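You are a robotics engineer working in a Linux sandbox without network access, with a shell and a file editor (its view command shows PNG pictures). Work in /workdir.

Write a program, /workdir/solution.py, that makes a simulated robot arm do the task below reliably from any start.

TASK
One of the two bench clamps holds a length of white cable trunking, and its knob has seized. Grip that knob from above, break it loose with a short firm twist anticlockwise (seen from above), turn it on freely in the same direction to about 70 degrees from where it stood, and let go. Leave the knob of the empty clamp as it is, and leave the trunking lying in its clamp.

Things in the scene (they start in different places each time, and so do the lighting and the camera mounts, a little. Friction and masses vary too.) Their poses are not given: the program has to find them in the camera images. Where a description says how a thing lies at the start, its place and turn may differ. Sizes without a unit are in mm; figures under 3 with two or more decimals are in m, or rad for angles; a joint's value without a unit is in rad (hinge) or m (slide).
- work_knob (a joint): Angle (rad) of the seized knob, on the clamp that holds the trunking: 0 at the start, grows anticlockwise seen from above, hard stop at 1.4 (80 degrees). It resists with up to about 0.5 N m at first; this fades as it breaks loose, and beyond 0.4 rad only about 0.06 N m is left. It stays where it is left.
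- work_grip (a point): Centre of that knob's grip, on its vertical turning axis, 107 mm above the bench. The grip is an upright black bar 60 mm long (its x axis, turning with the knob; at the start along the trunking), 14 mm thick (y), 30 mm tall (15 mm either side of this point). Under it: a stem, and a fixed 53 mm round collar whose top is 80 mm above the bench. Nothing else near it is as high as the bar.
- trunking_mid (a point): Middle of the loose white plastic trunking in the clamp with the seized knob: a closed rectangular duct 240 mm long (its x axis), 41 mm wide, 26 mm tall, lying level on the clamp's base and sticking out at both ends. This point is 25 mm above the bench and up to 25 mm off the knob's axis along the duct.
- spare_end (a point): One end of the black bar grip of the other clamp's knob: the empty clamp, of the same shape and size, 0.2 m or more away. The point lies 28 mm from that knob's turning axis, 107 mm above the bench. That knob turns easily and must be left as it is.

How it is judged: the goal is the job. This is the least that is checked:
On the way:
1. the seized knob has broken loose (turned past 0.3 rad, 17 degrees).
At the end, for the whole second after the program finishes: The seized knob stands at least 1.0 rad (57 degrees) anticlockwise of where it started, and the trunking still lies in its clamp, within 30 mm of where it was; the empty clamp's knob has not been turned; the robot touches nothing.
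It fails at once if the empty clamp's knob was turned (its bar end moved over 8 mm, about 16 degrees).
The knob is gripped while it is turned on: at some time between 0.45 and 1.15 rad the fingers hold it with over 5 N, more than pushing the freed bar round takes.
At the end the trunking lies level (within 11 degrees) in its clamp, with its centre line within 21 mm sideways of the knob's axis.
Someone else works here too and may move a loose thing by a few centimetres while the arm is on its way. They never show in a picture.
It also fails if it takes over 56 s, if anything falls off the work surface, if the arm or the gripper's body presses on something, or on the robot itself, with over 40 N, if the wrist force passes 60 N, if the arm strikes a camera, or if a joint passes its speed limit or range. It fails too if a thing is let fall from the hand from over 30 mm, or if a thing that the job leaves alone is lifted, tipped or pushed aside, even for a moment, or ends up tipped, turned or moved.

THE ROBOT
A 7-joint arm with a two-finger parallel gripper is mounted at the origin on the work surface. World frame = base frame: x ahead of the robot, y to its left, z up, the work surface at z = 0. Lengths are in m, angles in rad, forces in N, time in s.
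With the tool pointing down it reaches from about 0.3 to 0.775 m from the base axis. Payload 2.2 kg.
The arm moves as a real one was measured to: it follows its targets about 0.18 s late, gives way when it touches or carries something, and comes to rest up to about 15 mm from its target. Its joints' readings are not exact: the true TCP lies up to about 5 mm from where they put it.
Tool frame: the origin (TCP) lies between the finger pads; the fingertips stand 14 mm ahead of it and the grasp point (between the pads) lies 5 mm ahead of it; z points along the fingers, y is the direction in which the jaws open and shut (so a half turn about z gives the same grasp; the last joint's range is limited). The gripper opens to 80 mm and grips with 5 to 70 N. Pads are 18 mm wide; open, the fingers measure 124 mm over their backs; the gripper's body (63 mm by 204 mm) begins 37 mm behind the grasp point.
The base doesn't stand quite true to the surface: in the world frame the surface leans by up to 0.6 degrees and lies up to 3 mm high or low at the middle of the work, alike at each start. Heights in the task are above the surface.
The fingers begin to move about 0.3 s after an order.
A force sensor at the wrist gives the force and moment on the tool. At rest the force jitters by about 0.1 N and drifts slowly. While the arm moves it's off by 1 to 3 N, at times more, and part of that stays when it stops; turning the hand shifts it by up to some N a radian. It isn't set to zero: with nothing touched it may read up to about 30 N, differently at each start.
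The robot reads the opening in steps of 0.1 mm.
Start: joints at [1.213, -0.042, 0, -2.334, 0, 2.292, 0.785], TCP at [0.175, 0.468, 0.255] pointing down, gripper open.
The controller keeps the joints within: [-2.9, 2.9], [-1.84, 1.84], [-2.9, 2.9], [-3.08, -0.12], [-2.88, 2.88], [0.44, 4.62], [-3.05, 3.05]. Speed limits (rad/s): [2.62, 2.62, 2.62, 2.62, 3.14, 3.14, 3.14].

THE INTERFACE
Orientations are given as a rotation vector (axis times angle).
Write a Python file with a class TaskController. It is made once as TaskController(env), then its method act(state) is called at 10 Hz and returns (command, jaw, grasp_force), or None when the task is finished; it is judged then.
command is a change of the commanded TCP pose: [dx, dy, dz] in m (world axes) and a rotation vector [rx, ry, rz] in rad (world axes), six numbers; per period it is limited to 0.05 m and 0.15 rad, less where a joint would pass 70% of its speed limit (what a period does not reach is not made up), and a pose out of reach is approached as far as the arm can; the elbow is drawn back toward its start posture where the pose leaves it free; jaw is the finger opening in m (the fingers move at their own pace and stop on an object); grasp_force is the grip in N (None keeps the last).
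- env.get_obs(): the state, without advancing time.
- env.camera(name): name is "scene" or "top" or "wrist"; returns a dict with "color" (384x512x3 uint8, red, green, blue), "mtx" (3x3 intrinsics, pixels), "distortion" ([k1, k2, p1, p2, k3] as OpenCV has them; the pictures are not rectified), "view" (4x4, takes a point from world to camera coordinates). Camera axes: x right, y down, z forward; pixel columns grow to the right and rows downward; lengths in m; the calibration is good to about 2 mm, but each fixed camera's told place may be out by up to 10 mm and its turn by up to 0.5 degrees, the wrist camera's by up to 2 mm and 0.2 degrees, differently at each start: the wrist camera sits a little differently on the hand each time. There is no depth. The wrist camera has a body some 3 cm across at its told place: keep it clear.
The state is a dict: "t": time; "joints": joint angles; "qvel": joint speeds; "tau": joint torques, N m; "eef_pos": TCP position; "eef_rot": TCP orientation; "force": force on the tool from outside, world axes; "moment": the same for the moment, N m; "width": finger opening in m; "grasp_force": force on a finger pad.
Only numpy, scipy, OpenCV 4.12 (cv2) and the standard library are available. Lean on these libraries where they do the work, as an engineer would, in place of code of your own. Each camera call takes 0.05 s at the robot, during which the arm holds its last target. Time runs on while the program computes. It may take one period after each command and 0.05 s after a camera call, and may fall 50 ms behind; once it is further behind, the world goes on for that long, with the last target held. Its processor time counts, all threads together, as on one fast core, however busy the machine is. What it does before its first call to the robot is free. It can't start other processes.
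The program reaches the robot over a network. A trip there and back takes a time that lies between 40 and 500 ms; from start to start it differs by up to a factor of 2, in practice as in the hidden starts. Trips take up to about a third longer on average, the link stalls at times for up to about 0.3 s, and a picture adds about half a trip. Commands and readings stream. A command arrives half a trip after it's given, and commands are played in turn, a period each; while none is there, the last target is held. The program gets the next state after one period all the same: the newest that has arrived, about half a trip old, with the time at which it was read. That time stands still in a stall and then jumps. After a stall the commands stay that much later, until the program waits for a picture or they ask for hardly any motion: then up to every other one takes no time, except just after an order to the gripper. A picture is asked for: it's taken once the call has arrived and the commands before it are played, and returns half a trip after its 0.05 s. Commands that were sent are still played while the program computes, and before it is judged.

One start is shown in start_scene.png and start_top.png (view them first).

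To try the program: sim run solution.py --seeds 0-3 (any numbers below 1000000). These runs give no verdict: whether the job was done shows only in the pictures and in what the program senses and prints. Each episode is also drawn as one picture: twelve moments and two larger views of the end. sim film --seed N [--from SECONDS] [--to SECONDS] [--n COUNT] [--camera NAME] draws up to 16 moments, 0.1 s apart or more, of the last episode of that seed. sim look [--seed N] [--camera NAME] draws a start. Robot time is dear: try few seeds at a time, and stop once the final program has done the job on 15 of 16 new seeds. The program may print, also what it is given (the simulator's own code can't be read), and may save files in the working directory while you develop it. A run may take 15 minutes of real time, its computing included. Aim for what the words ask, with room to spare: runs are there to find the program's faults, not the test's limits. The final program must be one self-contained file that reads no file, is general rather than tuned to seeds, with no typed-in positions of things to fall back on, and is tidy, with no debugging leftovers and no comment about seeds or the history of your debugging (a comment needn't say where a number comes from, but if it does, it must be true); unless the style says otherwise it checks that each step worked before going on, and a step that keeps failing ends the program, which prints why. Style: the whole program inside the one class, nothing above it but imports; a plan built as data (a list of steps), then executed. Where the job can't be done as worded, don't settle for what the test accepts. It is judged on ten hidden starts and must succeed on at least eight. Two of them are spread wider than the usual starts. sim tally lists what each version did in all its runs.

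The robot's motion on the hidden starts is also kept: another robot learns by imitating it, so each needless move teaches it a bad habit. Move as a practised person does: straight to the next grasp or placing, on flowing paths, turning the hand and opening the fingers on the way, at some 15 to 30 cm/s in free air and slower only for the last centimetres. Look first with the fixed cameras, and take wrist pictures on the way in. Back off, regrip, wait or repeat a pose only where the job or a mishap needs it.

View /workdir/start_scene.png

View /workdir/start_top.png

```bash
cd /workdir; ls -la; sim --help; sim run --help; sim look --help; sim film --help; nproc; python3 -V
```

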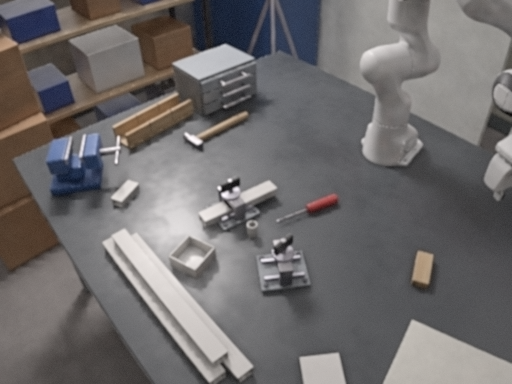

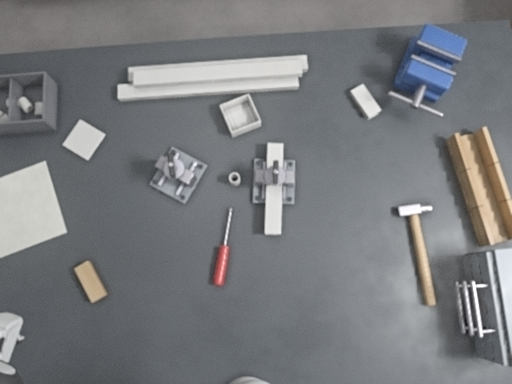

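```text
total 516
drwxr-xr-x  3 agent agent   4096 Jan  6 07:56 .
drwxr-xr-x 23 root  root    4096 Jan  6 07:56 ..
drwxr-xr-x  2 agent agent   4096 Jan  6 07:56 pics
-rw-r--r--  1 agent agent 259156 Jan  1  1970 start_scene.png
-rw-r--r--  1 agent agent 251228 Jan  1  1970 start_top.png
usage: sim [-h] {run,look,film,tally} ...

positional arguments:
  {run,look,film,tally}

options:
  -h, --help            show this help message and exit
usage: sim run [-h] [--seeds SEEDS] [--film] program

positional arguments:
  program

options:
  -h, --help     show this help message and exit
  --seeds SEEDS
  --film
usage: sim look [-h] [--seed SEED] [--camera CAMERA]

options:
  -h, --help       show this help message and exit
  --seed SEED
  --camera CAMERA
usage: sim film [-h] [--seed SEED] [--from START] [--to STOP] [--n N]
                [--camera CAMERA]

options:
  -h, --help       show this help message and exit
  --seed SEED
  --from START
  --to STOP
  --n N
  --camera CAMERA
4
Python 3.13.15
```

```bash
cd /workdir; ls -la pics; for s in 0 1 2 3; do sim look --seed $s --camera top; done; sim look --seed 0 --camera wrist; sim look --seed 0; ls -la pics; sim tally; python3 -c "import cv2, scipy, numpy; print(cv2.__version__, scipy.__version__, numpy.__version__)"; pip list 2>/dev/null
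```

```text
total 8
drwxr-xr-x 2 agent agent 4096 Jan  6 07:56 .
drwxr-xr-x 3 agent agent 4096 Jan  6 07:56 ..
picture: /workdir/pics/look_1.png
picture: /workdir/pics/look_2.png
picture: /workdir/pics/look_3.png
picture: /workdir/pics/look_4.png
picture: /workdir/pics/look_5.png
picture: /workdir/pics/look_6.png
total 1480
drwxr-xr-x 2 agent agent   4096 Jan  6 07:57 .
drwxr-xr-x 3 agent agent   4096 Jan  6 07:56 ..
-rw-r--r-- 1 agent agent 251630 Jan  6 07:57 look_1.png
-rw-r--r-- 1 agent agent 253526 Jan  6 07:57 look_2.png
-rw-r--r-- 1 agent agent 255904 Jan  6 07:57 look_3.png
-rw-r--r-- 1 agent agent 252626 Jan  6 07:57 look_4.png
-rw-r--r-- 1 agent agent 232445 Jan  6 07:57 look_5.png
-rw-r--r-- 1 agent agent 253767 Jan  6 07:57 look_6.png
no runs yet
4.12.0 1.16.1 2.3.5
```

```bash
cd /workdir; python3 -c "
import cv2, numpy as np
im=[cv2.imread(f'pics/look_{i}.png') for i in range(1,7)]
print([i.shape for i in im])
cv2.imwrite('m.png',np.vstack([np.hstack(im[0:3]),np.hstack(im[3:6])]))
a=cv2.imread('start_top.png')[120:250,130:320]; b=cv2.imread('start_scene.png')[165:295,170:360]
cv2.imwrite('z.png',cv2.resize(np.hstack([a,b]),None,fx=4,fy=4,interpolation=cv2.INTER_CUBIC))
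"
```

View /workdir/m.png

View /workdir/z.png

```text
[(384, 512, 3), (384, 512, 3), (384, 512, 3), (384, 512, 3), (384, 512, 3), (384, 512, 3)]
```

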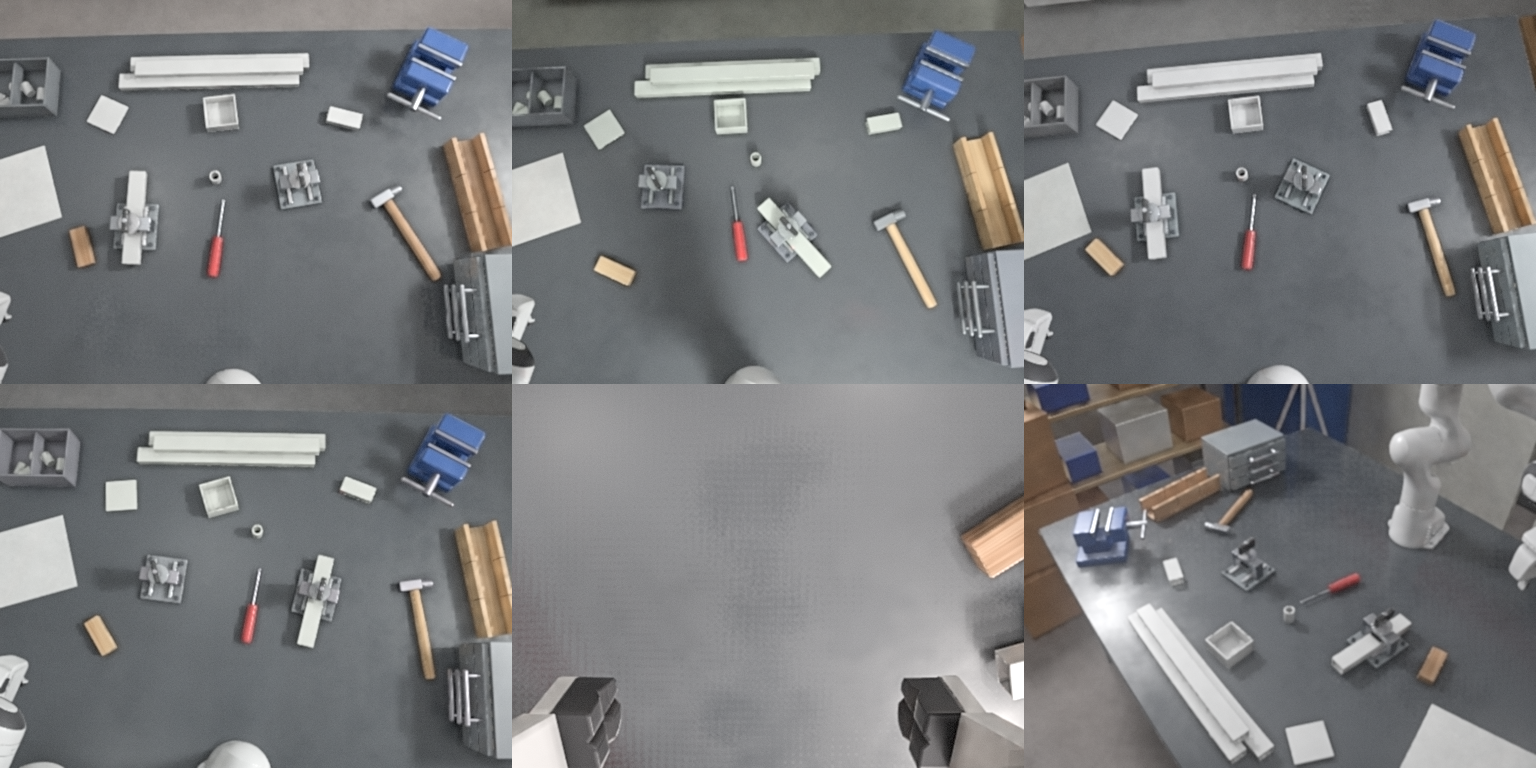

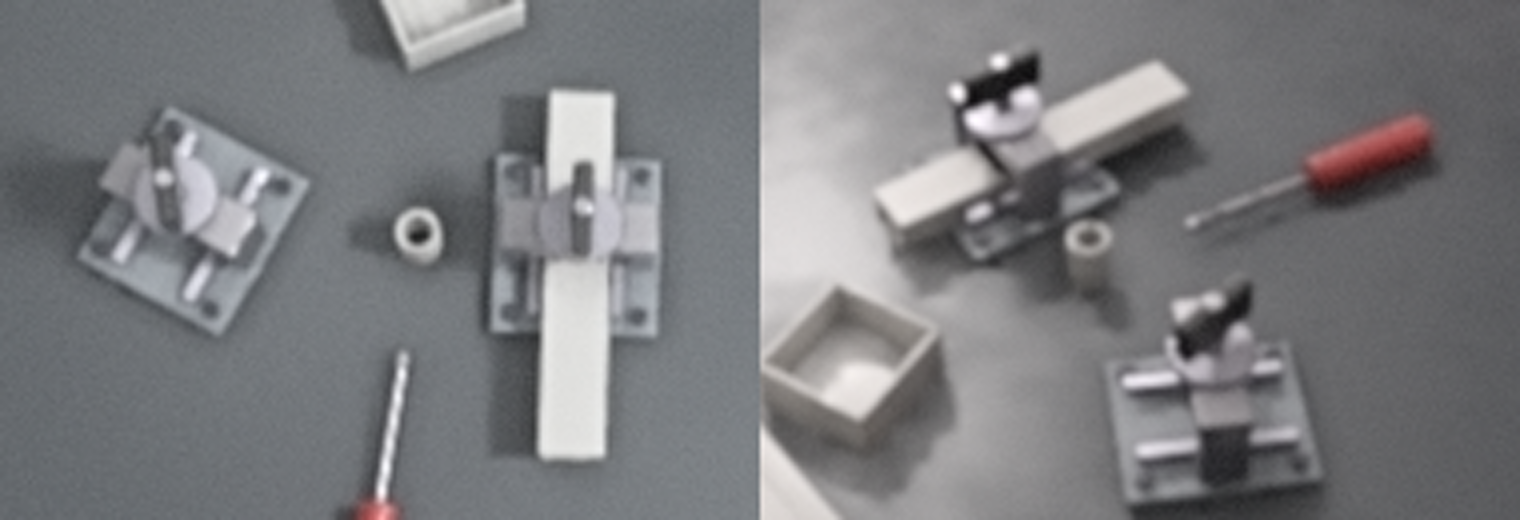

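```bash
cd /workdir; mkdir -p data; cat > cap.py <<'E'
import numpy as np, pickle, time
class TaskController:
    def __init__(self, env):
        self.env=env
    def act(self, s):
        d={n:self.env.camera(n) for n in ("top","scene","wrist")}
        d['s']=s
        np.set_printoptions(precision=4,suppress=True)
        print(s); print(self.env.get_obs()['t'])
        for n in ("top","scene","wrist"):
            print(n,d[n]['mtx'],d[n]['distortion'],np.linalg.inv(d[n]['view']),sep='\n')
        pickle.dump(d,open(f'/workdir/data/cap_{time.time():.2f}.pkl','wb'))
        return None
E
sim run cap.py --seeds 0-1; ls data pics
```

```text
seed 0: ran (2.61 s)
  peaks (forces smoothed over 0.04 s; joint_speed as a share of its limit): {'wrist_N': 0.04, 'joint_speed': 0.0}
  printed:
    {'t': 0.0, 'joints': array([ 1.2129, -0.038 ,  0.0001, -2.3346,  0.    ,  2.2923,  0.7854]), 'qvel': array([-0.0009, -0.0001, -0.0007, -0.0003,  0.0005,  0.0024,  0.0001]), 'tau': array([  0.0631, -27.355 ,   0.063 ,  21.1131,   0.4672,   2.4087,
             0.0191]), 'eef_pos': array([0.1749, 0.4679, 0.2527]), 'eef_rot': array([ 2.5793,  1.7893, -0.0056]), 'force': array([  4.6313,   8.7117, -14.58  ]), 'moment': array([ 0.2167, -0.2773, -0.1001]), 'grasp_force': 0.0, 'width': 0.080464}
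    1.1583
    top
    [[462.7692   0.     255.5115]
     [  0.     462.7692 184.2028]
     [  0.       0.       1.    ]]
    [-0.0471  0.      0.      0.      0.    ]
    [[-0.028  -0.9762  0.2153  0.2794]
     [-0.9996  0.028  -0.0029 -0.0705]
     [-0.0032 -0.2153 -0.9766  1.2197]
     [ 0.      0.      0.      1.    ]]
    scene
    [[436.6171   0.     256.8112]
     [  0.     436.6171 186.8794]
     [  0.       0.       1.    ]]
    [-0.1522  0.      0.      0.      0.    ]
    [[-0.778   0.4246 -0.4631  1.0582]
     [ 0.6282  0.5357 -0.5642  0.6177]
     [ 0.0085 -0.7299 -0.6835  0.9122]
     [ 0.      0.      0.      1.    ]]
    wrist
    [[390.1343   0.     251.5506]
     [  0.     390.1343 179.0249]
     [  0.       0.       1.    ]]
    [-0.0435  0.      0.      0.      0.    ]
    [[ 0.9369 -0.3298 -0.116   0.202 ]
     [-0.3496 -0.883  -0.3131  0.5342]
     [ 0.0008  0.3339 -0.9426  0.3305]
     [ 0.      0.      0.      1.    ]]
seed 1: ran (2.38 s)
  peaks (forces smoothed over 0.04 s; joint_speed as a share of its limit): {'wrist_N': 0.04, 'joint_speed': 0.0}
  printed:
    {'t': 0.0, 'joints': array([ 1.2129, -0.0379,  0.0001, -2.3346,  0.    ,  2.2924,  0.7854]), 'qvel': array([-0.0008,  0.0003,  0.0011,  0.0005,  0.0006,  0.0017,  0.0004]), 'tau': array([  0.0667, -27.3279,   0.076 ,  21.1453,   0.4914,   2.4191,
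             0.0186]), 'eef_pos': array([0.1749, 0.4679, 0.2527]), 'eef_rot': array([ 2.5793,  1.7893, -0.0056]), 'force': array([ 1.2449, -8.4403, -3.7633]), 'moment': array([-0.0891,  0.0171, -0.0965]), 'grasp_force': 0.0, 'width': 0.080464}
    0.975
    top
    [[462.7692   0.     255.5115]
     [  0.     462.7692 184.2028]
     [  0.       0.       1.    ]]
    [-0.0471  0.      0.      0.      0.    ]
    [[-0.0394 -0.9739  0.2233  0.2569]
     [-0.9991  0.0413  0.0039 -0.0584]
     [-0.013  -0.223  -0.9747  1.2375]
     [ 0.      0.      0.      1.    ]]
    scene
    [[436.6171   0.     256.8112]
     [  0.     436.6171 186.8794]
     [  0.       0.       1.    ]]
    [-0.1522  0.      0.      0.      0.    ]
    [[-0.7642  0.4361 -0.4753  1.0629]
     [ 0.645   0.5212 -0.5589  0.5975]
     [ 0.004  -0.7336 -0.6795  0.87  ]
     [ 0.      0.      0.      1.    ]]
    wrist
    [[390.1343   0.     251.5506]
     [  0.     390.1343 179.0249]
     [  0.       0.       1.    ]]
    [-0.0435  0.      0.      0.      0.    ]
    [[ 0.9369 -0.3298 -0.116   0.202 ]
     [-0.3496 -0.883  -0.3131  0.5342]
     [ 0.0008  0.3339 -0.9426  0.3305]
     [ 0.      0.      0.      1.    ]]
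2 run
data:
cap_1799222286.29.pkl
cap_1799222286.45.pkl

pics:
look_1.png
look_2.png
look_3.png
look_4.png
look_5.png
look_6.png
```

```bash
cd /workdir; cat > top.py <<'E'
import numpy as np, cv2
def project(cam, pts):
    v=cam['view']; p=np.asarray(pts,float).reshape(-1,3)@v[:3,:3].T+v[:3,3]
    return cv2.projectPoints(p,np.zeros(3),np.zeros(3),cam['mtx'],np.asarray(cam['distortion'],float))[0].reshape(-1,2)
def plan_view(cam,img,centre,yaw,z,size,res):
    # columns along yaw, rows across
    c,s=np.cos(yaw),np.sin(yaw); w,h=size
    ex=np.array([c,s,0])*res; ey=np.array([-s,c,0])*res
    o=np.array([centre[0],centre[1],z])-ex*(w-1)/2-ey*(h-1)/2
    v=cam['view']; H=np.column_stack([v[:3,:3]@ex,v[:3,:3]@ey,v[:3,:3]@o+v[:3,3]])
    mx,my=cv2.initUndistortRectifyMap(cam['mtx'],np.asarray(cam['distortion'],float),np.linalg.inv(H),np.eye(3),(w,h),cv2.CV_32FC1)
    return cv2.remap(img,mx,my,cv2.INTER_LINEAR,borderMode=cv2.BORDER_REPLICATE)
def box(img,res,x,y,lx,ly):
    k=(int(round(lx/res))|1,int(round(ly/res))|1)
    return np.roll(cv2.blur(img,k),(-int(round(y/res)),-int(round(x/res))),(0,1))
def find(cam):
    img=np.log(cam['color'].min(2).astype(np.float32)+10)
    res=0.004; n=281; C=np.array([0.5,0.0]); out=[]
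    for yaw in np.radians(np.arange(-90,90,4)):
        v=plan_view(cam,img,C,yaw,0.038,(n,n),res)
        cs=[]
        for s in(-1,1):
            a=box(v,res,s*.092,0,.044,.028)
            cs+=[a-box(v,res,s*.096,t*.032,.036,.012) for t in(-1,1)]+[a-box(v,res,s*.132,0,.012,.028)]
        sc=0.5*np.min(cs,0)+0.5*np.mean(cs,0)
        for k in range(2):
            _,m,_,(i,j)=cv2.minMaxLoc(sc); cv2.circle(sc,(i,j),15,-9,-1)
            d=np.array([i-n//2,j-n//2])*res;c,s=np.cos(yaw),np.sin(yaw)
            out.append((m,C+[c*d[0]-s*d[1],s*d[0]+c*d[1]],yaw))
    out.sort(key=lambda o:-o[0]); keep=[]
    for o in out:
        if all(np.linalg.norm(o[1]-k[1])>.06 for k in keep): keep.append(o)
    return keep[:3]
if __name__=='__main__':
    import pickle,glob,time
    for f in sorted(glob.glob('data/cap*')):
        d=pickle.load(open(f,'rb'))
        for n in('top','scene'):
            t=time.process_time(); r=find(d[n]); print(n,time.process_time()-t,r)
E
python3 top.py
cat > cap2.py <<'E'
import numpy as np, pickle, time, cv2
from scipy.spatial.transform import Rotation as R
E
sed '/^if __name__/,$d' top.py >> cap2.py
cat >> cap2.py <<'E'
class TaskController:
    def __init__(self, env):
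        self.env=env; self.g=self.run(); self.log=[]; self.pics=[]
    def act(self,s):
        self.s=s
        c=next(self.g,None)
        if c is None:
            pickle.dump(dict(log=self.log,pics=self.pics),open(f'/workdir/data/hov_{time.time():.2f}.pkl','wb')); return None
        self.log.append((s,self.p.copy(),self.yaw))
        return c,0.08,None
    def pic(self,n):
        c=self.env.camera(n); self.pics.append((n,c,self.env.get_obs(),len(self.log))); return c
    def go(self,p,yaw,T):
        p0,y0=self.p.copy(),self.yaw; N=int(T*10)
        for k in range(1,N+1):
            u=0.5-0.5*np.cos(np.pi*k/N); q=p0+(p-p0)*u; y=y0+(yaw-y0)*u
            c=np.r_[q-self.p,0,0,y-self.yaw]; self.p,self.yaw=q,y
            yield c
    def run(self):
        self.p=self.s['eef_pos'].copy(); m=R.from_rotvec(self.s['eef_rot']).as_matrix(); self.yaw=np.arctan2(m[1,0],m[0,0])
        sc,xy,yaw=find(self.pic('top'))[0]; self.pic('scene'); print(sc,xy,yaw)
        yield from self.go(np.r_[xy,0.19],yaw,3)
        self.pic('wrist')
        yield from self.go(self.p,yaw,1)
        self.pic('wrist')
        yield from self.go(np.r_[xy,0.155],yaw,.6)
        yield from self.go(self.p,yaw,1)
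        self.pic('wrist')
        yield from self.go(np.r_[xy,0.18],yaw+1.22,2)
        yield from self.go(self.p,self.yaw,1)
        self.pic('wrist')
E
```

```text
top 0.18890981499999998 [(0.7132980823516846, array([ 0.3918462 , -0.11495545]), np.float64(0.6632251157578453)), (0.5189270973205566, array([0.13010162, 0.59730661]), np.float64(-0.17453292519943295)), (0.47166070342063904, array([0.52147467, 0.53642039]), np.float64(-0.17453292519943295))]
scene 0.14639730100000004 [(0.5169017314910889, array([ 0.40869026, -0.11702364]), np.float64(0.6632251157578453)), (0.482561856508255, array([0.55911478, 0.5443762 ]), np.float64(-0.3141592653589793)), (0.4633287489414215, array([ 0.71271278, -0.45594876]), np.float64(1.5009831567151235))]
top 0.15285846400000003 [(0.7380459308624268, array([0.46440268, 0.24138938]), np.float64(-0.03490658503988659)), (0.5654007196426392, array([0.52750971, 0.53466552]), np.float64(1.0122909661567112)), (0.4783690869808197, array([ 0.74485933, -0.37503587]), np.float64(-1.2915436464758039))]
scene 0.15416838 [(0.6829540729522705, array([0.44427527, 0.2380898 ]), np.float64(-0.03490658503988659)), (0.569934606552124, array([0.53885054, 0.55025325]), np.float64(0.9424777960769379)), (0.3982084393501282, array([ 0.61901477, -0.65987536]), np.float64(0.8028514559173916))]
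```

```bash
cd /workdir; sim run cap2.py --seeds 0-2; ls data; python3 -c "
import pickle,glob,cv2,numpy as np
rows=[]
for f in sorted(glob.glob('data/hov*')):
    d=pickle.load(open(f,'rb')); rows.append(np.hstack([c['color'][...,::-1] for n,c,o,k in d['pics'] if n=='wrist']))
cv2.imwrite('m.png',np.vstack(rows))"
```

View /workdir/m.png

```text
seed 0: ran (12.86 s, 0.12 s of it while the program computed)
  peaks (forces smoothed over 0.04 s; joint_speed as a share of its limit): {'wrist_N': 0.56, 'joint_speed': 0.3}
  printed:
    0.7380459308624268 [0.46440268 0.24138938] -0.03490658503988659
seed 1: ran (12.32 s, 0.11 s of it while the program computed)
  peaks (forces smoothed over 0.04 s; joint_speed as a share of its limit): {'wrist_N': 0.59, 'joint_speed': 0.3}
  printed:
    0.7132980823516846 [ 0.3918462  -0.11495545] 0.6632251157578453
seed 2: ran (13.6 s, 0.11 s of it while the program computed)
  peaks (forces smoothed over 0.04 s; joint_speed as a share of its limit): {'wrist_N': 0.57, 'joint_speed': 0.29}
  printed:
    0.7504897117614746 [0.50663719 0.26839513] 0.03490658503988659
seed 0 drawn, picture: /workdir/pics/film_5_0.png
seed 1 drawn, picture: /workdir/pics/film_5_1.png
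seed 2 drawn, picture: /workdir/pics/film_5_2.png
3 run
cap_1799222286.29.pkl
cap_1799222286.45.pkl
hov_1799222360.10.pkl
hov_1799222360.79.pkl
hov_1799222361.19.pkl
```

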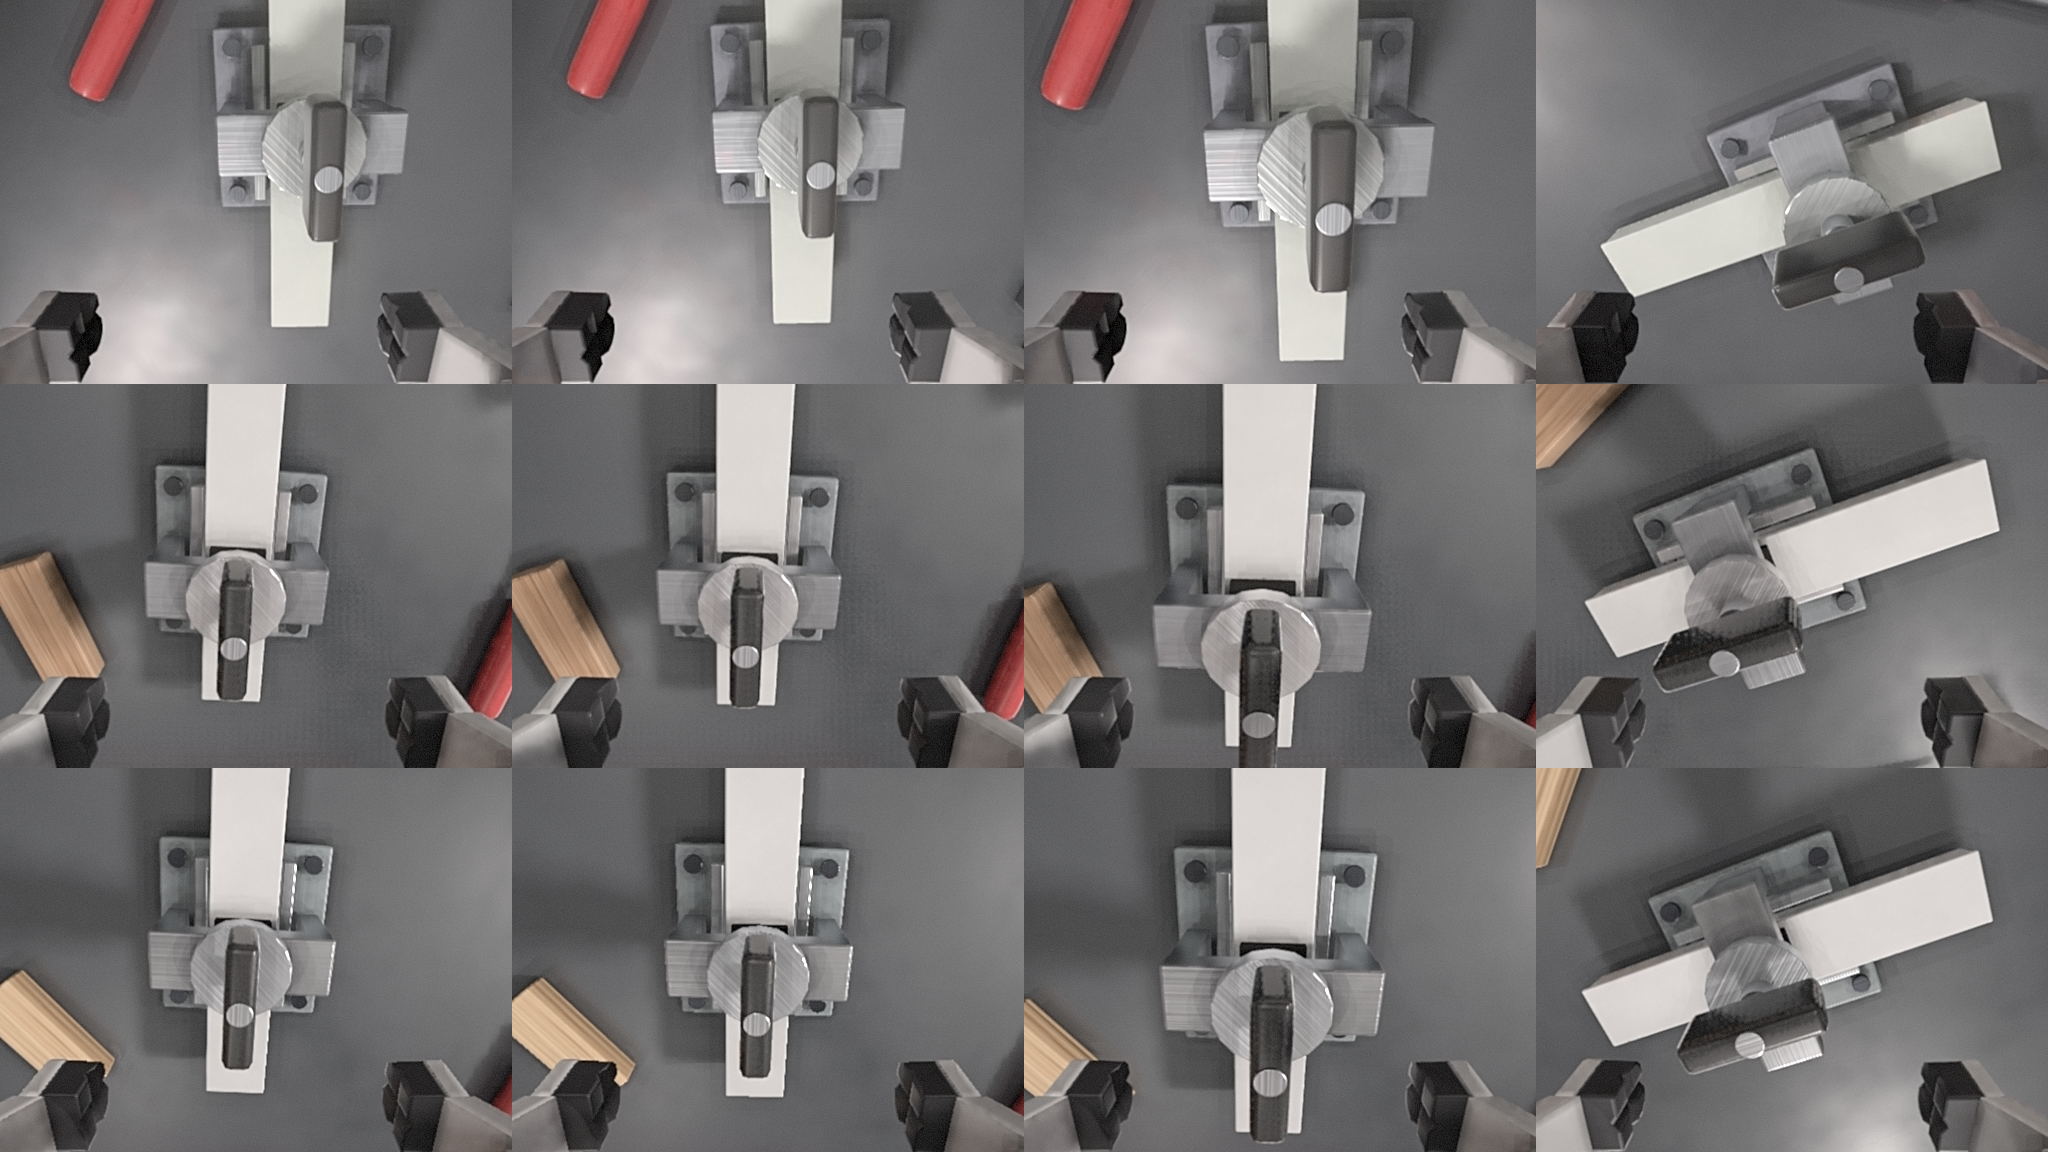

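```bash
cd /workdir; cat > an.py <<'E'
import pickle,glob,cv2,numpy as np
from scipy.spatial.transform import Rotation as R
from top import *
np.set_printoptions(precision=1,suppress=True,linewidth=200)
rows=[]
for fi,f in enumerate(sorted(glob.glob('data/hov*'))):
    d=pickle.load(open(f,'rb'))
    if fi<2:
      for k,(s,p,y) in enumerate(d['log']):
        if k%2==0 or 28<k<34: print(k,round(s['t'],2),p*1e3,(s['eef_pos']-p)*1e3,np.degrees((R.from_rotvec(s['eef_rot'])*(R.from_euler('z',y)*R.from_euler('x',np.pi)).inv()).as_rotvec()),s['force'],s['moment']*10)
    p,y=d['log'][35][1:]
    r=[]
    for n,c,o,k in d['pics']:
        T=np.eye(4);T[:3,:3]=R.from_rotvec(o['eef_rot']).as_matrix();T[:3,3]=o['eef_pos']
        if n=='wrist': print(k,o['t'],(np.linalg.inv(c['view']@T))[:3,3]*1e3)
        r.append(plan_view(c,c['color'][...,::-1].copy(),p,y,0.122,(320,320),0.0005))
    rows.append(np.hstack(r))
cv2.imwrite('m.png',np.vstack(rows))
E
python3 an.py
```

View /workdir/m.png

```text
0 0.0 [175.5 466.3 252.6] [-0.6  1.6  0.2] [-0.2  0.1  0.1] [ 1.2 -8.4 -3.8] [-0.9  0.2 -1. ]
2 0.95 [180.2 453.6 251.2] [-5.3 14.3  1.5] [-0.2  0.1  0.8] [ 1.3 -8.6 -3.8] [-1.1  0.3 -1.2]
4 1.15 [189.5 428.9 248.5] [-14.5  39.    4.2] [-0.2  0.1  2.1] [ 1.2 -8.3 -3.7] [-0.7  0.3 -1. ]
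6 1.32 [202.8 393.  244.7] [-27.2  72.6   6. ] [-0.5  0.2  3.9] [ 0.9 -7.6 -3. ] [-0.4  0.7 -1. ]
8 1.53 [219.6 347.8 239.8] [-36.6 103.8   4.3] [-1.3  0.6  4.9] [ 0.9 -7.1 -3.6] [-0.3  0.3 -1. ]
10 1.73 [239.3 295.  234.1] [-44.  130.5   6.3] [-1.5  1.   5.6] [ 0.4 -8.  -3.8] [-0.2  0.  -1.1]
12 1.95 [260.8 237.1 227.9] [-48.  146.3   9.5] [-1.5  1.2  6.2] [ 1.7 -7.4 -4.1] [-0.1  0.1 -1. ]
14 2.15 [283.4 176.5 221.4] [-50.3 157.7  11.4] [-1.7  1.2  6.9] [ 1.  -7.  -4.1] [-0.3 -0.1 -1.1]
16 2.35 [305.9 115.9 214.8] [-50.3 160.5  12.6] [-1.8  1.4  7.2] [ 1.  -8.1 -3.3] [-0.4 -0.1 -1.1]
18 2.55 [327.5  57.9 208.6] [-49.3 156.2  13.4] [-1.7  1.5  7.1] [ 0.5 -8.3 -4.2] [-0.5 -0.2 -1.3]
20 2.74 [347.1   5.2 202.9] [-49.5 150.6  13.9] [-1.4  1.5  7. ] [-0.1 -9.5 -2.5] [-0.5  0.  -1.2]
22 2.95 [364.  -40.1 198.1] [-45.7 133.4  13.1] [-1.   1.4  6.2] [-1.  -9.5 -3.8] [-0.9 -0.1 -1.2]
24 3.15 [377.3 -75.9 194.2] [-44.5 114.8  13.3] [0.1 0.9 5.1] [ 0.1 -9.3 -3.3] [-1.2  0.1 -1.4]
26 3.34 [ 386.5 -100.7  191.5] [-42.6  95.2  12.2] [1.2 0.3 3.9] [-1.5 -9.4 -4.6] [-1.3  0.7 -1.3]
28 3.55 [ 391.3 -113.4  190.2] [-32.   64.7   9.7] [ 0.8 -0.1  2.6] [-0.7 -9.  -4.4] [-1.5  0.6 -1.4]
29 3.65 [ 391.8 -115.   190. ] [-26.1  49.2   7.8] [ 0.6 -0.   1.8] [-1.  -9.5 -4.7] [-1.4  0.5 -1.3]
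30 3.73 [ 391.8 -115.   190. ] [-21.2  37.2   6.2] [0.6 0.  1.2] [-0.6 -9.3 -4.2] [-1.4  0.5 -1.4]
31 4.25 [ 391.8 -115.   190. ] [-7.6  4.   0. ] [ 0.1  0.6 -0.6] [-1.1 -9.5 -4.2] [-1.   0.3 -1.4]
32 4.34 [ 391.8 -115.   190. ] [-7.4  4.5 -0.1] [ 0.1  0.6 -0.5] [-1.2 -9.1 -4.1] [-0.7  0.4 -1.2]
33 4.43 [ 391.8 -115.   190. ] [-7.3  4.9 -0.1] [ 0.   0.6 -0.5] [-1.3 -9.1 -4. ] [-0.8  0.3 -1.3]
34 4.55 [ 391.8 -115.   190. ] [-7.1  5.   0.2] [ 0.1  0.6 -0.5] [-1.2 -9.  -4.1] [-0.8  0.4 -1.3]
36 4.74 [ 391.8 -115.   190. ] [-7.1  4.8  0.9] [ 0.1  0.5 -0.6] [-1.  -9.3 -4. ] [-0.9  0.4 -1.3]
38 4.95 [ 391.8 -115.   190. ] [-7.1  4.5  1.1] [ 0.   0.6 -0.6] [-1.2 -9.4 -3.8] [-0.7  0.5 -1.4]
40 5.14 [ 391.8 -115.   187.7] [-7.   4.5  3.4] [-0.   0.6 -0.6] [-1.1 -9.3 -3.6] [-0.8  0.4 -1.1]
42 5.75 [ 391.8 -115.   172.5] [-6.9  4.3 18.5] [-0.1  0.7 -0.6] [-1.2 -8.9 -3.6] [-0.7  0.4 -1.2]
44 5.95 [ 391.8 -115.   157.3] [-6.6  4.5 33.3] [-0.1  0.6 -0.6] [-1.6 -8.9 -3.7] [-0.7  0.6 -1.5]
46 6.15 [ 391.8 -115.   155. ] [-4.7  3.8 30.3] [-0.   0.4 -0.6] [-1.2 -9.  -3.4] [-0.7  0.3 -1.4]
48 6.32 [ 391.8 -115.   155. ] [-2.8  3.2 18.3] [-0.1  0.4 -0.6] [-1.4 -9.2 -4.1] [-0.7  0.4 -1.4]
50 6.55 [ 391.8 -115.   155. ] [-2.6  3.   2.6] [-0.3  0.9 -0.6] [-0.6 -8.6 -4. ] [-0.8  0.3 -1.4]
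52 6.74 [ 391.8 -115.   155. ] [-2.8  2.9  0.6] [-0.3  1.  -0.6] [-0.8 -9.1 -3.6] [-0.7  0.2 -1.2]
54 6.92 [ 391.8 -115.   155. ] [-2.8  2.6  0.8] [-0.3  1.  -0.6] [-0.7 -8.8 -3.7] [-0.7  0.4 -1.4]
56 7.15 [ 391.8 -115.   155.2] [-2.7  2.6  0.9] [-0.4  0.9 -1. ] [-0.7 -9.  -3.5] [-0.7  0.3 -1.3]
58 7.74 [ 391.8 -115.   156.4] [-2.6  2.6  0. ] [-0.4  0.9 -4.4] [-0.8 -9.1 -3.4] [-0.8  0.5 -1.6]
60 7.94 [ 391.8 -115.   158.7] [-2.5  2.7 -2.3] [ -0.4   0.9 -10.7] [-0.7 -9.3 -3.4] [-0.8  0.4 -1.5]
62 8.13 [ 391.8 -115.   161.8] [-2.5  2.7 -5.4] [ -0.5   0.8 -17.7] [-0.6 -8.9 -3.5] [-0.7  0.5 -1.3]
64 8.3 [ 391.8 -115.   165.5] [-2.6  2.4 -9. ] [ -0.6   0.8 -24.3] [-0.9 -9.  -3.3] [-0.7  0.2 -1.4]
66 8.54 [ 391.8 -115.   169.5] [ -2.6   2.1 -12.9] [ -0.6   0.8 -26.4] [-0.1 -8.6 -4.1] [-0.9  0.2 -1.3]
68 8.72 [ 391.8 -115.   173.2] [ -2.5   2.  -16.3] [ -0.6   0.7 -28.1] [ 0.9 -8.5 -4.3] [-1.   0.2 -1.2]
70 8.93 [ 391.8 -115.   176.3] [ -1.4   1.7 -16.8] [ -0.6   0.4 -26. ] [ 1.  -8.1 -4.7] [-1.1  0.2 -0.8]
72 9.13 [ 391.8 -115.   178.6] [ -0.9   1.8 -15.5] [ -0.5   0.2 -21.8] [ 1.9 -7.6 -3.6] [-1.1  0.  -0.9]
74 9.32 [ 391.8 -115.   179.8] [ -1.2   2.2 -13.3] [ -0.4   0.2 -15.9] [ 2.3 -6.8 -3.7] [-1.2 -0.1 -0.6]
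76 9.53 [ 391.8 -115.   180. ] [ -1.5   2.5 -10.5] [-0.3  0.2 -8.3] [ 2.4 -6.2 -4. ] [-1.2 -0.1 -0.5]
78 9.74 [ 391.8 -115.   180. ] [-1.7  2.7 -8.7] [-0.3  0.2 -3.1] [ 3.2 -6.  -3.1] [-1.4 -0.2 -0.4]
80 9.93 [ 391.8 -115.   180. ] [-1.8  2.7 -8. ] [-0.3  0.2 -1.2] [ 3.  -5.6 -4. ] [-1.4 -0.3 -0.6]
82 10.13 [ 391.8 -115.   180. ] [-1.8  2.7 -7.9] [-0.4  0.2 -0.8] [ 2.8 -6.  -3.9] [-1.3 -0.4 -0.5]
84 10.33 [ 391.8 -115.   180. ] [-1.8  2.5 -7.8] [-0.5  0.2 -0.7] [ 3.  -5.9 -4.2] [-1.2 -0.3 -0.5]
30 4.15 [ 73.   -5.  -79.7]
40 5.55 [ 71.2   2.1 -78.1]
56 7.55 [ 71.2   2.1 -77.9]
86 10.9167 [ 71.2   2.1 -78. ]
0 0.0 [175.7 467.3 252.6] [-0.8  0.6  0.2] [-0.2  0.1  0.2] [  4.6   8.7 -14.6] [ 2.2 -2.8 -1. ]
2 1.09 [182.  462.4 251.2] [-7.1  5.5  1.5] [-0.2  0.1  1.7] [  4.7   8.8 -14.5] [ 2.1 -2.9 -0.9]
4 1.28 [194.3 452.7 248.5] [-19.4  15.2   4.2] [-0.2  0.1  4.8] [  4.8   8.6 -14.6] [ 2.1 -2.7 -1. ]
6 1.48 [212.1 438.8 244.7] [-36.8  28.8   7.9] [-0.2  0.1  9.1] [  4.2   8.9 -14.3] [ 2.3 -2.6 -0.9]
8 1.71 [234.6 421.2 239.8] [-50.8  40.7  10.3] [-0.5  0.3 13.2] [  4.5   9.1 -14.7] [ 2.3 -2.5 -1. ]
10 1.91 [260.8 400.7 234.1] [-64.   52.1  12.4] [-0.9  0.6 17. ] [  5.    8.6 -14.8] [ 2.5 -2.7 -0.9]
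12 2.1 [289.6 378.2 227.9] [-75.9  63.2  13.7] [-0.9  0.8 20. ] [  4.9   8.8 -14.4] [ 2.6 -2.8 -1. ]
14 2.28 [319.7 354.6 221.4] [-84.2  71.2  14.5] [-0.9  1.  22.4] [  6.3   9.3 -14.5] [ 2.5 -3.3 -0.9]
16 2.5 [349.8 331.1 214.8] [-85.   72.2  14.6] [-0.8  1.1 22.8] [  6.4   7.9 -15.2] [ 2.  -3.5 -1. ]
18 2.67 [378.5 308.6 208.6] [-89.   74.1  16.5] [-0.6  1.1 23.7] [  7.6   8.  -15.2] [ 1.8 -3.6 -1. ]
20 2.9 [404.7 288.1 202.9] [-83.1  65.7  18.4] [-0.3  1.  21.9] [  8.7   6.3 -14.5] [ 1.2 -3.7 -1. ]
22 3.11 [427.2 270.5 198.1] [-76.4  56.7  18.5] [-0.2  0.8 19.8] [  9.7   7.1 -14.7] [ 0.8 -3.9 -1. ]
24 3.3 [445.  256.6 194.2] [-70.2  46.3  14.7] [-0.3  0.6 17.6] [  9.2   5.  -15.4] [ 0.5 -3.5 -1.1]
26 3.49 [457.3 246.9 191.5] [-60.1  35.2  11.5] [-0.5  0.5 14.8] [  9.4   5.3 -15.1] [ 0.5 -3.6 -0.8]
28 3.7 [463.6 242.  190.2] [-44.4  22.9   8.4] [-0.6  0.5 10.7] [  9.8   3.9 -14.6] [ 0.2 -3.7 -0.9]
29 3.77 [464.4 241.4 190. ] [-38.1  18.1   7. ] [-0.6  0.5  9.1] [ 10.    3.3 -14.4] [ 0.2 -3.7 -0.8]
30 3.91 [464.4 241.4 190. ] [-27.1   9.8   4.4] [-0.6  0.5  6.4] [ 10.6   3.8 -15.3] [ 0.2 -3.7 -0.9]
31 4.5 [464.4 241.4 190. ] [-6.6 -5.1 -0.5] [-0.8  0.5  1.4] [ 10.1   3.  -15. ] [ 0.3 -3.7 -0.9]
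32 4.59 [464.4 241.4 190. ] [-6.8 -4.7 -0.4] [-0.8  0.5  1.4] [ 10.1   3.1 -15.1] [ 0.  -3.5 -0.9]
33 4.7 [464.4 241.4 190. ] [-6.9 -4.4 -0.4] [-0.8  0.5  1.4] [  9.7   3.2 -14.8] [ 0.3 -3.4 -0.8]
34 4.8 [464.4 241.4 190. ] [-7.  -4.3 -0.4] [-0.8  0.5  1.4] [  9.9   3.1 -15. ] [ 0.2 -3.4 -0.9]
36 5.0 [464.4 241.4 190. ] [-7.1 -4.  -0.5] [-0.7  0.5  1.4] [  9.7   3.1 -14.9] [ 0.1 -3.5 -0.9]
38 5.18 [464.4 241.4 190. ] [-7.  -4.  -0.6] [-0.6  0.6  1.3] [  9.9   3.  -15.1] [ 0.2 -3.4 -0.8]
40 5.39 [464.4 241.4 187.7] [-7.1 -3.8  1.6] [-0.6  0.6  1.3] [  9.7   3.  -14.8] [ 0.1 -3.6 -0.8]
42 6.05 [464.4 241.4 172.5] [-7.2 -3.4 16.6] [-0.4  0.7  1.2] [  9.9   2.8 -14.8] [ 0.  -3.4 -0.8]
44 6.26 [464.4 241.4 157.3] [-7.2 -3.3 31.8] [-0.4  0.7  1.2] [  9.9   3.  -15. ] [-0.  -3.7 -1.1]
46 6.45 [464.4 241.4 155. ] [-6.9 -3.  32.5] [-0.4  0.7  1.2] [  9.9   3.2 -14.4] [-0.2 -3.5 -0.8]
48 6.67 [464.4 241.4 155. ] [-4.9 -2.5 20.2] [-0.5  0.5  1.2] [ 10.6   3.1 -14.5] [ 0.3 -3.4 -0.8]
50 6.85 [464.4 241.4 155. ] [-4.  -2.4  4.6] [-0.8  0.6  1.2] [ 10.7   3.1 -14.8] [ 0.2 -3.6 -0.8]
52 7.07 [464.4 241.4 155. ] [-4.3 -2.5 -2.1] [-0.9  0.7  1.3] [  9.7   2.9 -14.9] [ 0.2 -3.5 -0.8]
54 7.26 [464.4 241.4 155. ] [-4.2 -2.4 -2.1] [-0.8  0.7  1.2] [  9.8   3.  -14.8] [ 0.2 -3.6 -0.7]
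56 7.47 [464.4 241.4 155.2] [-4.2 -2.3 -2.3] [-0.7  0.8  0.8] [ 10.1   2.8 -14.9] [ 0.1 -3.5 -0.7]
58 8.17 [464.4 241.4 156.4] [-4.4 -1.9 -3.7] [-0.6  0.8 -2.7] [ 10.3   3.2 -14.8] [ 0.  -3.6 -0.7]
60 8.37 [464.4 241.4 158.7] [-4.5 -1.8 -6. ] [-0.6  0.8 -9.1] [ 10.3   2.9 -15. ] [ 0. -4. -1.]
62 8.54 [464.4 241.4 161.8] [-5.  -1.  -9.2] [ -0.6   0.8 -17.9] [ 10.5   3.1 -14.8] [ 0.1 -3.8 -0.9]
64 8.73 [464.4 241.4 165.5] [ -5.9   0.8 -13.1] [ -0.6   0.9 -25.7] [ 10.6   3.5 -14.5] [ 0.2 -3.6 -1. ]
66 8.94 [464.4 241.4 169.5] [ -5.4   1.1 -16.6] [ -0.4   0.9 -30.4] [  9.2   3.6 -14.9] [ 0.2 -3.5 -1. ]
68 9.17 [464.4 241.4 173.2] [ -3.8   1.5 -18.4] [ -0.2   0.8 -30.9] [  9.6   5.2 -14.9] [ 0.5 -3.7 -1. ]
70 9.34 [464.4 241.4 176.3] [ -2.9   2.  -18.6] [  0.    0.6 -30.6] [  9.4   6.4 -15. ] [ 0.8 -3.7 -1. ]
72 9.55 [464.4 241.4 178.6] [ -1.7   2.7 -16.8] [  0.4   0.3 -25.9] [  7.9   7.2 -14.9] [ 1.  -3.6 -1. ]
74 9.77 [464.4 241.4 179.8] [ -1.6   2.8 -14.3] [  0.5   0.2 -18.5] [  6.3   8.1 -14.5] [ 1.3 -3.1 -0.9]
76 9.96 [464.4 241.4 180. ] [ -1.9   2.9 -11.6] [  0.6   0.1 -11. ] [  5.6   8.  -14.8] [ 1.4 -2.8 -0.8]
78 10.16 [464.4 241.4 180. ] [-2.1  3.  -9.4] [ 0.6  0.1 -5.1] [  5.4   9.2 -14.8] [ 1.7 -2.8 -0.7]
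80 10.37 [464.4 241.4 180. ] [-2.2  3.1 -8.3] [ 0.6  0.1 -2. ] [  4.7   8.5 -14.5] [ 1.8 -2.9 -0.8]
82 10.57 [464.4 241.4 180. ] [-2.2  3.  -8.2] [ 0.6  0.1 -1.4] [  4.7   8.6 -14.7] [ 1.8 -2.7 -1. ]
84 10.77 [464.4 241.4 180. ] [-2.3  3.  -8.2] [ 0.6  0.1 -1.3] [  4.8   9.  -14.4] [ 1.8 -2.8 -1. ]
30 4.375 [ 67.9  -1.2 -78.8]
40 5.8667 [ 71.2   2.1 -78.1]
56 7.9583 [ 71.2   2.1 -78.1]
86 11.4083 [ 71.2   2.1 -78. ]
30 4.675 [ 67.3  -0.6 -79. ]
40 6.3417 [ 71.2   2.1 -78.2]
56 8.475 [ 71.2   2.1 -78.1]
86 12.1083 [ 71.4   2.  -78. ]
```

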